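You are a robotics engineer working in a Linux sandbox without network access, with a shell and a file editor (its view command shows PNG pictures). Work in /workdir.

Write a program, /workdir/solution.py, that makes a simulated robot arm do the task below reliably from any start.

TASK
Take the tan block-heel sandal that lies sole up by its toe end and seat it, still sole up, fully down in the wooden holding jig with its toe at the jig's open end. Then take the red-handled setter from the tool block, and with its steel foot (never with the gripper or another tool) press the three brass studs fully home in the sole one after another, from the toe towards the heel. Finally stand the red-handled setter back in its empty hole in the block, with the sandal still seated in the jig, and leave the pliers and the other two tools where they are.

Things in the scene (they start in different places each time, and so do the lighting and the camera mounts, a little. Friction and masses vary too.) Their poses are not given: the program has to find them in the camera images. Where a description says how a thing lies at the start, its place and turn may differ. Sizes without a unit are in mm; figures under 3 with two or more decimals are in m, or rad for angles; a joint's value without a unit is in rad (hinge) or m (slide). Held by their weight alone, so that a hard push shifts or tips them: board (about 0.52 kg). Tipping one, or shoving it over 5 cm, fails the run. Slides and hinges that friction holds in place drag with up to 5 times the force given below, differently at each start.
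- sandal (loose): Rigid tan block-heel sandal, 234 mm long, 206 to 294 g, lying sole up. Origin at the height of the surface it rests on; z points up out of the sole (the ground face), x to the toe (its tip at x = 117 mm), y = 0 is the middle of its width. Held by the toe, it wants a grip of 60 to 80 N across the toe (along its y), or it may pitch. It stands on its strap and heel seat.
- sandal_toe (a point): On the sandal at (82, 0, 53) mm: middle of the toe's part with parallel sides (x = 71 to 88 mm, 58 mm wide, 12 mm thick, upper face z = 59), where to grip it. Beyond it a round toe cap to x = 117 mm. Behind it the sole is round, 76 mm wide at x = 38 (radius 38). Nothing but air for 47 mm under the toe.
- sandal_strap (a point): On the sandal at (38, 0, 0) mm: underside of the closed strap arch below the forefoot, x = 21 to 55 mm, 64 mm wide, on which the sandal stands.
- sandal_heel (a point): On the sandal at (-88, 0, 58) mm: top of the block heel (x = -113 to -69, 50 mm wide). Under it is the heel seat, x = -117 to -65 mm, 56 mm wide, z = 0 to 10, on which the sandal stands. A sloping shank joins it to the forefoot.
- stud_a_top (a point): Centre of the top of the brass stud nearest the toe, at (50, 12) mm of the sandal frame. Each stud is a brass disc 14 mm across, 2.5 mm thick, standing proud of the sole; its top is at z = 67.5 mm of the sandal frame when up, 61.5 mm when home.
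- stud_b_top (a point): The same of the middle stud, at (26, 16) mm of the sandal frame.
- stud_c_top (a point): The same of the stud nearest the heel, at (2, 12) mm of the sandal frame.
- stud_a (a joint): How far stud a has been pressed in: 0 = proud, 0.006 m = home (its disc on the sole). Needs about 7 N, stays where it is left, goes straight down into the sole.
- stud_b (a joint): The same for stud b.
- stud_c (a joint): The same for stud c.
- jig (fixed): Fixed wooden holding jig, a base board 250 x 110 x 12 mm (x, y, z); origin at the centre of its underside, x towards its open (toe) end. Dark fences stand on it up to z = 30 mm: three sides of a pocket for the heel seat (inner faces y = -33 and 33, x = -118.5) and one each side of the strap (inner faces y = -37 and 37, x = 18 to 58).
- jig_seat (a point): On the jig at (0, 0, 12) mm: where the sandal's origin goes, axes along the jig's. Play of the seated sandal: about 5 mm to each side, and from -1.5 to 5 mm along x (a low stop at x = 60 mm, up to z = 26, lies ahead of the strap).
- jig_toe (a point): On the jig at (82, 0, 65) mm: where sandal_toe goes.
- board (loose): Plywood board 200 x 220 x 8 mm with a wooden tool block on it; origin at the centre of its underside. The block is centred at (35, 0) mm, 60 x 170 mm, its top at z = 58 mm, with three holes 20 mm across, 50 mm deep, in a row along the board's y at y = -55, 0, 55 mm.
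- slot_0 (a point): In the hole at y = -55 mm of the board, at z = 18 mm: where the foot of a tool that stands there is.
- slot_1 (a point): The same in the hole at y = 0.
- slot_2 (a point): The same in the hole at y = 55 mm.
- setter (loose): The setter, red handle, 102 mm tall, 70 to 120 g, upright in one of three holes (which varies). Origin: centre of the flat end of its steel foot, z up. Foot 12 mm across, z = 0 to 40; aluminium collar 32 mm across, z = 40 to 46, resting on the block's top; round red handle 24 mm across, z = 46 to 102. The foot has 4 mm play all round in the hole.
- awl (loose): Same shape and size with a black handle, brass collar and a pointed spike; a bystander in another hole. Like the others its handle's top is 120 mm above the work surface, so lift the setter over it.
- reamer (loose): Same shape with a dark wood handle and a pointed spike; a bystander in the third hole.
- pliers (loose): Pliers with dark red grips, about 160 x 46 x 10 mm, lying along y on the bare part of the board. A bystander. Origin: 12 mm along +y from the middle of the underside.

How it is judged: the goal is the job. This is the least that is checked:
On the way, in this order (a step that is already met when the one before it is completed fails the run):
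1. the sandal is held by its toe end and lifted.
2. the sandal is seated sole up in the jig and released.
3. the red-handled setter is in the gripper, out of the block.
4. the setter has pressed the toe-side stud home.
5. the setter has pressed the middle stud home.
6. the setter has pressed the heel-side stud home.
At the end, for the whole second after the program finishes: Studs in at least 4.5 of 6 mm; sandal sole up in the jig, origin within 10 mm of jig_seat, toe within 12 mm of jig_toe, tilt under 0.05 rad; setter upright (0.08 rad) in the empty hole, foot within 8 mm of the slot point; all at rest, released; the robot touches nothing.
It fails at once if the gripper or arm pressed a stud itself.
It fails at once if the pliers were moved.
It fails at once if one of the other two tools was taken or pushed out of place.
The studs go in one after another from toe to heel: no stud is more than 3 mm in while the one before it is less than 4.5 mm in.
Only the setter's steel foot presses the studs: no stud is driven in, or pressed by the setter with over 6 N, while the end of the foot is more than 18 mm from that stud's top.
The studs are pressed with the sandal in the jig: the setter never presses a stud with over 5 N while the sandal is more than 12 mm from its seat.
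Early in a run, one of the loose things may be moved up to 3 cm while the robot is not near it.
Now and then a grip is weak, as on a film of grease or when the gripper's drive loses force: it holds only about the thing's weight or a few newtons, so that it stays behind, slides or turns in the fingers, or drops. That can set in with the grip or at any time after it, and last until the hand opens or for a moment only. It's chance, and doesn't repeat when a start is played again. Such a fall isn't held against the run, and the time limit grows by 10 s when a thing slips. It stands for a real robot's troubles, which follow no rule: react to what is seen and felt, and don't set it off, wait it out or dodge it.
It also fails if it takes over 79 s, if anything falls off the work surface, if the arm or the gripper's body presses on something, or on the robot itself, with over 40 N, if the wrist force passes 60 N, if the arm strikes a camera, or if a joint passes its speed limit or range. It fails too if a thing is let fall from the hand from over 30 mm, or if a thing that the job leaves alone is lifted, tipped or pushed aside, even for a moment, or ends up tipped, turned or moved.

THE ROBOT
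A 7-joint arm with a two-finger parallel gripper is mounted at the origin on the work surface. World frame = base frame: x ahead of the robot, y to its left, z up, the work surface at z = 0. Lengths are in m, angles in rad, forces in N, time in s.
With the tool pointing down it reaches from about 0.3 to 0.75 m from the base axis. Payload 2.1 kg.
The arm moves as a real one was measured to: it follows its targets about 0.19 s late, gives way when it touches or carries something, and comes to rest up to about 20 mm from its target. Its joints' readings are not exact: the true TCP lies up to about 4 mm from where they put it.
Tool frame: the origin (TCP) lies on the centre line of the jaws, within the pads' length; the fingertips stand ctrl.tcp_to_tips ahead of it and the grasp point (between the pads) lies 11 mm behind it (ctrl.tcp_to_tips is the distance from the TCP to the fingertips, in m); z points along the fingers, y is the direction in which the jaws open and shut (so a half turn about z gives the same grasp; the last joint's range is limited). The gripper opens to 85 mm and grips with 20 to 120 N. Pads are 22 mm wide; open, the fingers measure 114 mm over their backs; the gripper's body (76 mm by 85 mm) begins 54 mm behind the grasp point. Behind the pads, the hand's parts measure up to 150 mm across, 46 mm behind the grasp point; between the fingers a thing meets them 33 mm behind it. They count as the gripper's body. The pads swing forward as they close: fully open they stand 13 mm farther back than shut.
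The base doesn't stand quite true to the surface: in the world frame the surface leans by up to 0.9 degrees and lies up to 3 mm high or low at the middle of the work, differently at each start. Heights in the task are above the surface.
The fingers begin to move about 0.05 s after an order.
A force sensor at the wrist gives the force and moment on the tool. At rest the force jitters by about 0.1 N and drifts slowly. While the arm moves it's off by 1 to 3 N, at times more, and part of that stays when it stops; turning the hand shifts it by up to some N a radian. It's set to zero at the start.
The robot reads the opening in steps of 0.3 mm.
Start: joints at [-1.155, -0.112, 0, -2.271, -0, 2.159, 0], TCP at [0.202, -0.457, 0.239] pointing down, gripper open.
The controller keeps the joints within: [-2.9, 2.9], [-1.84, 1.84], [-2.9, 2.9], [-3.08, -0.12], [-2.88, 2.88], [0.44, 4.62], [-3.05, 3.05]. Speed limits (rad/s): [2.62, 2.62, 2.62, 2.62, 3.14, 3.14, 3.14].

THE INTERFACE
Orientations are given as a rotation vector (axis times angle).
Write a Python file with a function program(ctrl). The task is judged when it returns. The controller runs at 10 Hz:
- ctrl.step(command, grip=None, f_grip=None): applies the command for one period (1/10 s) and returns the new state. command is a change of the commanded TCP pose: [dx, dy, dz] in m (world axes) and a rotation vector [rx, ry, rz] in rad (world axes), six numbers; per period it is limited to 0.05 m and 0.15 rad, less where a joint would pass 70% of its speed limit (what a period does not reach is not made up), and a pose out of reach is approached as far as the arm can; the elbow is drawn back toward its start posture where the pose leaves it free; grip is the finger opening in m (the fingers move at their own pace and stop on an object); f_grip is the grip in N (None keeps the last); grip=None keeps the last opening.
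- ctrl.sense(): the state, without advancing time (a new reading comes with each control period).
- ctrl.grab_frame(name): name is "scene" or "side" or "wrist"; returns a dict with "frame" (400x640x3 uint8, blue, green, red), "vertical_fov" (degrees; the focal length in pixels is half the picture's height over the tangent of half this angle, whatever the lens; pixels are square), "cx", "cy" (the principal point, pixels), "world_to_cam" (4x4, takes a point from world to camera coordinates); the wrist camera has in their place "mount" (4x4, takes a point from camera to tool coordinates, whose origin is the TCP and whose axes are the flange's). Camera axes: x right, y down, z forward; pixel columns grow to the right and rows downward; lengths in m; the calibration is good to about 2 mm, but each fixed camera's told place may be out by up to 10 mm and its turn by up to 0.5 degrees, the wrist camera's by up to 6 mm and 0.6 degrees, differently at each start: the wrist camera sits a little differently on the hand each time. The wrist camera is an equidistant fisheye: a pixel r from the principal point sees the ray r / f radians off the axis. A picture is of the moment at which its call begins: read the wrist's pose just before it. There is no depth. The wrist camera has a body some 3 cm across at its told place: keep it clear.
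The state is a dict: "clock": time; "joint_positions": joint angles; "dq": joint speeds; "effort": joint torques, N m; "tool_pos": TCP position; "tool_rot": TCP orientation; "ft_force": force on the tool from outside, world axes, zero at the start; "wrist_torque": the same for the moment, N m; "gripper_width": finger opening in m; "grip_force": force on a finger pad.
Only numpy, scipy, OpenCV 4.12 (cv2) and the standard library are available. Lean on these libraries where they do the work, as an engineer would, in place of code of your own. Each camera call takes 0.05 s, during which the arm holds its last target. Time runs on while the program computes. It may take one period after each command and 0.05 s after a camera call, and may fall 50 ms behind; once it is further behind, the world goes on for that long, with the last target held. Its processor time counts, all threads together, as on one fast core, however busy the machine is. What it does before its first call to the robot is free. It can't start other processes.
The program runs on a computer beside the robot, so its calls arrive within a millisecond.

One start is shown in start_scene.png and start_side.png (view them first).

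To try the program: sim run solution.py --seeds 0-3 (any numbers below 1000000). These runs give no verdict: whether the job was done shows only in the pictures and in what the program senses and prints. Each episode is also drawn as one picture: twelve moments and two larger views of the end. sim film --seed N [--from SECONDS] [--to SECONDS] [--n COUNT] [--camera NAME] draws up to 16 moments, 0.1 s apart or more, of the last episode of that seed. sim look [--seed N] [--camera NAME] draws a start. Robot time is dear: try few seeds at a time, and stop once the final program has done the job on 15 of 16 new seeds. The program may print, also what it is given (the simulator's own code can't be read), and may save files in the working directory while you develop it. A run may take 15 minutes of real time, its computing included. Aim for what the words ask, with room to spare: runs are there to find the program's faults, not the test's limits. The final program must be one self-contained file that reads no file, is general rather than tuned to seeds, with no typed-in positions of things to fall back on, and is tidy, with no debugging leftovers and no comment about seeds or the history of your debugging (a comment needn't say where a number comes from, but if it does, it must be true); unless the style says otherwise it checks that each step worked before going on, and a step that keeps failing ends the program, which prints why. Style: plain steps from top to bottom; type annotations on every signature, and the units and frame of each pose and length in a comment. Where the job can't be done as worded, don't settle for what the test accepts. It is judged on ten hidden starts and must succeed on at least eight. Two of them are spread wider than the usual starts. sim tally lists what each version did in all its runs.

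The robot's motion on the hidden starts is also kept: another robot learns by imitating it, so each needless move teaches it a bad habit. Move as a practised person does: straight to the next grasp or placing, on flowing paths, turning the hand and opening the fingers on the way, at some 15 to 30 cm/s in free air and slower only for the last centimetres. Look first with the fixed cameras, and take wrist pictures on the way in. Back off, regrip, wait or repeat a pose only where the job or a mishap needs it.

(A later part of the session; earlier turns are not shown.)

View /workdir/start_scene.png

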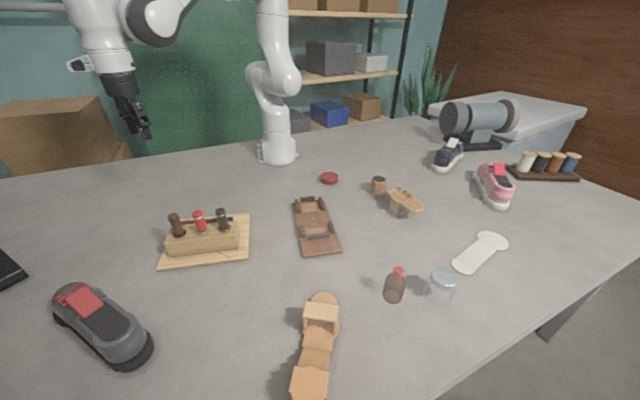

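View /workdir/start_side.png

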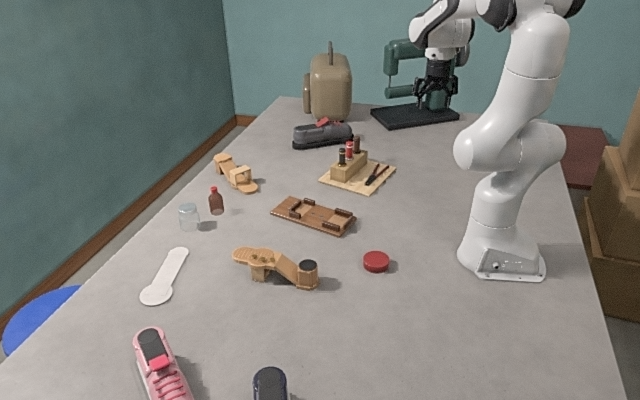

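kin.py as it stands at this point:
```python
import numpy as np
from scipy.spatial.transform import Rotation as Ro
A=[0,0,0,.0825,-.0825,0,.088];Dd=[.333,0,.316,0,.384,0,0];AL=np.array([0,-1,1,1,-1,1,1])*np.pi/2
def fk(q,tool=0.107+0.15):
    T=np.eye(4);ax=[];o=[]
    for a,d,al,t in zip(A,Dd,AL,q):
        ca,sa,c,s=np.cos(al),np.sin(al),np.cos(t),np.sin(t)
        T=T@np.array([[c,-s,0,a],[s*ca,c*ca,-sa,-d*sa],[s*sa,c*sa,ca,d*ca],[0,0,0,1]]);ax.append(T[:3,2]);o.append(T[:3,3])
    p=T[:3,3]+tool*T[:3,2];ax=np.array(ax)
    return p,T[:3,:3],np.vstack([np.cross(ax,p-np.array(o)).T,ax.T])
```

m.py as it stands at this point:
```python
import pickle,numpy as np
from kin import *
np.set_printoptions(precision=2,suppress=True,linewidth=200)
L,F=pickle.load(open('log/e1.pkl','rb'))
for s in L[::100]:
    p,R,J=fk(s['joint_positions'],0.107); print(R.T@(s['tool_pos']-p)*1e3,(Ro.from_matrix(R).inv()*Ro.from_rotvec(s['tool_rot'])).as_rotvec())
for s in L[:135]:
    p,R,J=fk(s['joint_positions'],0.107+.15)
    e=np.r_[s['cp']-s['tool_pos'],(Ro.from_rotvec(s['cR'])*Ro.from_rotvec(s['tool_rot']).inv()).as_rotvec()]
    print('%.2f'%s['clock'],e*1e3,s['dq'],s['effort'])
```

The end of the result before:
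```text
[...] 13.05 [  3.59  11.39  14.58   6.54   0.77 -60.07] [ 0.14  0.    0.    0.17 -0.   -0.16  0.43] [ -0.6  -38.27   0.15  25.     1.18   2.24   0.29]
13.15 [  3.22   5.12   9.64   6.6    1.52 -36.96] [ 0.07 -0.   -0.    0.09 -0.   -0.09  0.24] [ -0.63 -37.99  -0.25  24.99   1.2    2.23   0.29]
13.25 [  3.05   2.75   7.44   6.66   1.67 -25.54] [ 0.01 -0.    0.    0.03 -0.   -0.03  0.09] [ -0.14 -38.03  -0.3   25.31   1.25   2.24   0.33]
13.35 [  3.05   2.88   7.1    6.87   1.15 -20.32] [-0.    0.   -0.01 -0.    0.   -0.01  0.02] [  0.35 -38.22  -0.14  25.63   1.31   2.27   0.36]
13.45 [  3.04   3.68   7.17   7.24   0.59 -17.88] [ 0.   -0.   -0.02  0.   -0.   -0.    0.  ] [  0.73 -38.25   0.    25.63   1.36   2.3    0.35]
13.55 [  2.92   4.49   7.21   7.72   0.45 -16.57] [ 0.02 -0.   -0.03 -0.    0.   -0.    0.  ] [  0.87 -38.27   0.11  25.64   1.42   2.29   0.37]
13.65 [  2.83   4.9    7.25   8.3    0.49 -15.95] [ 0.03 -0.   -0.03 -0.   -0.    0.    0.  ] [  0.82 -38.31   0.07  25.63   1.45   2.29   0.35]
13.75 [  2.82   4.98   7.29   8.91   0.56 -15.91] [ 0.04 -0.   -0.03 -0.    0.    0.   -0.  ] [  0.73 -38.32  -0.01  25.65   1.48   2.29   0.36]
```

```bash
cd /workdir; cat > armsim.py <<'E'
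import numpy as np
from scipy.spatial.transform import Rotation as Ro
from kin import A,Dd,AL,fk
Q0=np.array([-1.155,-0.112,0,-2.271,0,2.159,0]);TL=.107+.1654
MS=[4.97,.65,3.23,3.59,1.23,1.67,2.0];CM=np.array([[0,0,-.05],[0,-.03,0],[.028,.039,-.067],[-.053,.104,.027],[-.012,.041,-.038],[.06,-.014,-.01],[0,0,.13]]);IN=[.02,.01,.03,.025,.025,.004,.004]
def mass(q):
    T=np.eye(4);ax=[];o=[];M=np.zeros((7,7))
    for i,(a,d,al,t) in enumerate(zip(A,Dd,AL,q)):
        ca,sa,c,s=np.cos(al),np.sin(al),np.cos(t),np.sin(t)
        T=T@np.array([[c,-s,0,a],[s*ca,c*ca,-sa,-d*sa],[s*sa,c*sa,ca,d*ca],[0,0,0,1]]);ax.append(T[:3,2]);o.append(T[:3,3])
        p=T[:3,3]+T[:3,:3]@CM[i];Jv=np.cross(ax,p-np.array(o));W=np.array(ax)
        M[:i+1,:i+1]+=MS[i]*Jv@Jv.T+IN[i]*W@W.T
    return M
def ik(q,p,R,g=0.05):
    for it in range(4):
        pp,RR,J=fk(q,TL);e=np.r_[p-pp,Ro.from_matrix(R@RR.T).as_rotvec()];Jp=np.linalg.pinv(J)
        q=q+Jp@e+((np.eye(7)-Jp@J)@(Q0-q)*g if it==0 else 0)
    return q
P0=np.r_[[.55,1.1,.7,1.3,.6,.55,.33],[0,-1,0,1.,0,0,0],1,1,1,.5,.1,.05,1,1]
class Sim:
    def __init__(s,P,q=None):
        s.P=P;s.q=np.array([-1.155,-0.1071,0,-2.2742,0,2.1585,0]) if q is None else q.copy();s.v=np.zeros(7);s.qd=Q0.copy();s.F=np.zeros(6)
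    def adv(s,qd,T=.1,M=None,J=None):
        P=s.P
        if M is None:M=mass(s.q);J=fk(s.q,.107)[2]
        M=M+np.diag([P[18]]*4+[P[18]/2]*3)
        K=P[14]*J.T@np.diag([400.]*3+[15]*3)@J*P[20]+P[14]*np.diag([40,30,50,25,35,25,10.])*P[21]
        D=P[15]*J.T@np.diag([37.]*3+[2]*3)@J+P[16]*np.diag([4,6,5,5,3,2,1.])
        h=.01;n=round(T/h);q0=s.qd
        for i in range(n):
            t=q0+(qd-q0)*np.clip((i+1)*h/(abs(P[17])*.1+1e-3),0,1)
            tau=K@(t-s.q)-P[7:14]
            B=M+h*D+h*h*K;r=M@s.v+h*tau;v=s.v
            for k in range(5): v=np.linalg.solve(B+h*np.diag(np.abs(P[:7])/np.maximum(np.abs(v),2e-4 if k>1 else .01)),r)
            s.v=v;s.q=s.q+h*v
        s.qd=qd
E
cat > fit.py <<'E'
import pickle,numpy as np
from armsim import *
from scipy.optimize import least_squares
np.set_printoptions(precision=2,suppress=True,linewidth=200)
L,F=pickle.load(open('log/e1.pkl','rb'))
MJ=[(mass(s['joint_positions']),fk(s['joint_positions'],.107)[2],fk(s['joint_positions'],TL)[2]) for s in L]
def qds(g):
    q=Q0;o=[]
    for s in L: q=ik(q,s['cp'],Ro.from_rotvec(s['cR']).as_matrix(),g);o.append(q)
    return np.array(o)
Q=np.array([s['joint_positions'] for s in L])
gs=[.01,.02,.03,.05,.07,.1,.15,.2,.3];er=[np.abs(qds(g)[:,2]-Q[:,2]).mean() for g in gs];print(np.array(er)*1e3);QD=qds(gs[np.argmin(er)])
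def res(P):
    S=Sim(P);t=0;o=[]
    for s,qd,(M,J,Jt) in zip(L,QD,MJ):
        if s['clock']-t>.12:S.adv(S.qd,.05,M,J)
        S.adv(qd,.1,M,J);t=s['clock'];o.append(Jt@(S.q-s['joint_positions'])*[1,1,1,.2,.2,.2])
    return np.ravel(o)*1e3
P0[7:14]=[0,.3,0,-.3,0,0,0]
r=least_squares(res,P0,diff_step=None,x_scale=.3,max_nfev=14,loss='soft_l1',jac=lambda P:(lambda r0:np.array([(res(P+.01*e)-r0)/.01 for e in np.eye(len(P))]).T)(res(P)))
print(r.x,r.fun.reshape(-1,6).std(0));np.save('P.npy',r.x)
E
time OMP_NUM_THREADS=1 python3 fit.py
```

```text
[358.78 331.55 321.07 312.28 308.44 306.07 304.93 304.87 305.01]
[ 0.34  0.86  0.55  0.68  0.51  0.44  0.3   0.26  0.99  0.64 -0.62  0.09 -0.2   0.01  0.69  0.79  1.15  0.93  0.4   0.05  0.77  0.96] [1.35 2.43 6.21 2.08 2.12 0.63]

real	2m58.907s
user	2m58.507s
sys	0m0.144s
```

```bash
cd /workdir; cat > m.py <<'E'
import pickle,numpy as np
from armsim import *
np.set_printoptions(precision=3,suppress=True,linewidth=200)
L,F=pickle.load(open('log/e1.pkl','rb'))
for s in L[::8]: print('%.2f'%s['clock'],s['joint_positions'],s['dq'][[0,2]])
E
python3 m.py
```

```text
0.10 [-1.155 -0.107  0.    -2.274  0.     2.159  0.   ] [-0. -0.]
0.90 [-1.076 -0.069  0.115 -2.21  -0.     2.147  0.617] [0.206 0.197]
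1.70 [-0.937  0.077  0.174 -2.007 -0.     2.084  1.333] [0.02  0.001]
2.55 [-0.904  0.083  0.138 -1.999  0.     2.08   1.343] [ 0.032 -0.046]
3.35 [-0.9    0.221  0.07  -2.048 -0.006  2.241  1.311] [ 0.002 -0.061]
4.15 [-0.898  0.241  0.061 -2.05  -0.006  2.263  1.302] [ 0.013 -0.015]
5.00 [-0.89   0.231  0.072 -2.05  -0.008  2.263  0.903] [-0.003  0.073]
5.80 [-0.894  0.185  0.126 -2.05  -0.016  2.229  0.011] [0.    0.039]
6.60 [-0.894  0.175  0.131 -2.05  -0.016  2.219 -0.189] [ 0.006 -0.005]
7.45 [-0.82   0.153  0.122 -2.063 -0.016  2.208 -0.19 ] [0.232 0.073]
8.25 [-0.579  0.058  0.249 -2.113 -0.016  2.164 -0.058] [0.33  0.146]
9.05 [-0.396  0.08   0.286 -2.029 -0.016  2.109  0.026] [ 0.071 -0.059]
9.90 [-0.331  0.087  0.217 -2.023 -0.016  2.107  0.026] [ 0.064 -0.066]
10.70 [-0.274  0.255  0.156 -2.111 -0.031  2.336  0.032] [ 0.068 -0.071]
11.50 [-0.235  0.281  0.117 -2.114 -0.032  2.367  0.033] [ 0.038 -0.039]
12.35 [-0.09   0.223  0.106 -2.079 -0.032  2.296  0.41 ] [0.35  0.002]
13.15 [ 0.112  0.183  0.119 -1.901 -0.032  2.082  1.047] [ 0.069 -0.   ]
14.00 [ 0.131  0.183  0.1   -1.894 -0.032  2.074  1.069] [ 0.026 -0.022]
14.80 [ 0.152  0.271  0.076 -1.951 -0.032  2.194  1.069] [ 0.024 -0.029]
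15.60 [ 0.168  0.299  0.06  -1.964 -0.032  2.236  1.069] [ 0.017 -0.018]
16.45 [ 0.18   0.336  0.047 -1.988 -0.031  2.3    1.069] [ 0.011 -0.016]
17.25 [ 0.188  0.39   0.038 -1.998 -0.03   2.362  1.069] [ 0.01  -0.009]
18.10 [ 0.194  0.383  0.032 -1.997 -0.027  2.362  1.069] [ 0.006 -0.004]
18.90 [ 0.198  0.316  0.029 -1.986 -0.024  2.299  1.069] [ 0.005 -0.006]
19.70 [ 0.2    0.316  0.025 -1.986 -0.023  2.299  1.069] [ 0.003 -0.003]
20.50 [ 0.202  0.316  0.023 -1.982 -0.022  2.296  1.069] [0.001 0.   ]
21.30 [ 0.203  0.316  0.021 -1.974 -0.022  2.289  1.069] [-0. -0.]
22.10 [ 0.205  0.316  0.021 -1.974 -0.021  2.288  1.069] [ 0.007 -0.   ]
22.90 [ 0.208  0.316  0.02  -1.98  -0.021  2.288  1.069] [-0.001 -0.001]
23.70 [ 0.208  0.316  0.019 -1.98  -0.02   2.288  1.069] [0.002 0.001]
24.50 [ 0.212  0.316  0.019 -1.98  -0.02   2.288  1.069] [0.012 0.001]
25.30 [ 0.22   0.316  0.019 -1.98  -0.019  2.288  1.072] [ 0.001 -0.001]
26.10 [ 0.22   0.316  0.013 -1.98  -0.019  2.288  1.072] [ 0.001 -0.001]
26.90 [ 0.22   0.316  0.005 -1.98  -0.019  2.288  1.072] [ 0.    -0.018]
27.70 [ 0.22   0.316  0.003 -1.98  -0.019  2.288  1.072] [0.002 0.   ]
28.50 [ 0.22   0.316  0.003 -1.98  -0.019  2.288  1.072] [-0.    -0.001]
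29.30 [ 0.22   0.31   0.003 -1.98  -0.019  2.286  1.072] [0.001 0.001]
30.10 [ 0.22   0.307  0.003 -1.98  -0.019  2.283  1.072] [-0.001  0.   ]
30.90 [ 0.22   0.307  0.003 -1.98  -0.019  2.283  1.072] [-0.002 -0.001]
31.70 [ 0.22   0.313  0.003 -1.981 -0.019  2.283  1.072] [-0.    -0.002]
32.50 [ 0.22   0.313  0.003 -1.981 -0.019  2.283  1.072] [0.    0.001]
33.35 [ 0.22   0.313  0.003 -1.981 -0.019  2.283  1.072] [-0.002 -0.   ]
34.20 [ 0.22   0.313  0.003 -1.981 -0.019  2.283  1.072] [-0. -0.]
```

```bash
cd /workdir; sed -i 's/@(Q0-q)\*g/@((Q0-q)*np.eye(7)[2])*g/' armsim.py; sed -i 's/max_nfev=14/max_nfev=10/' fit.py; (OMP_NUM_THREADS=1 python3 fit.py > fit.log 2>&1 &) ; cat > m.py <<'E'
import pickle,cv2,numpy as np
from scipy.spatial.transform import Rotation as Ro
L,F=pickle.load(open('log/e1.pkl','rb'))
def ortho(i,c,yaw,z,w,h,res=0.00025):
    s,v=F[i];T=np.eye(4);T[:3,:3]=Ro.from_rotvec(s['tool_rot']).as_matrix();T[:3,3]=s['tool_pos'];W=np.linalg.inv(T@v['mount'])
    X,Y=np.meshgrid(np.arange(-w,w,res),-np.arange(-h,h,res))
    P=np.stack([c[0]+X*np.cos(yaw)-Y*np.sin(yaw),c[1]+X*np.sin(yaw)+Y*np.cos(yaw),X*0+z,X*0+1],-1)@W.T
    f=200/np.tan(np.radians(v['vertical_fov'])/2);r=np.hypot(P[...,0],P[...,1]);k=f*np.arctan2(r,P[...,2])/r
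    return cv2.remap(v['frame'],(k*P[...,0]+v['cx']).astype('f4'),(k*P[...,1]+v['cy']).astype('f4'),cv2.INTER_CUBIC)
a=[ortho(6,(.535,.198),-.84,.059,.15,.06),ortho(7,(.535,.198),-.84,.059,.15,.06),ortho(3,(.49,-.056),-.14,.012,.15,.075),ortho(4,(.49,-.056),-.14,.012,.15,.075)]
cv2.imwrite('pics/z.png',np.vstack([x[:,:1200] for x in a]))
cv2.imwrite('pics/w.png',np.vstack([cv2.resize(F[1][1]['frame'][20:320,150:480],None,fx=4,fy=4,interpolation=cv2.INTER_CUBIC)]))
E
python3 m.py
```

View /workdir/pics/z.png

View /workdir/pics/w.png

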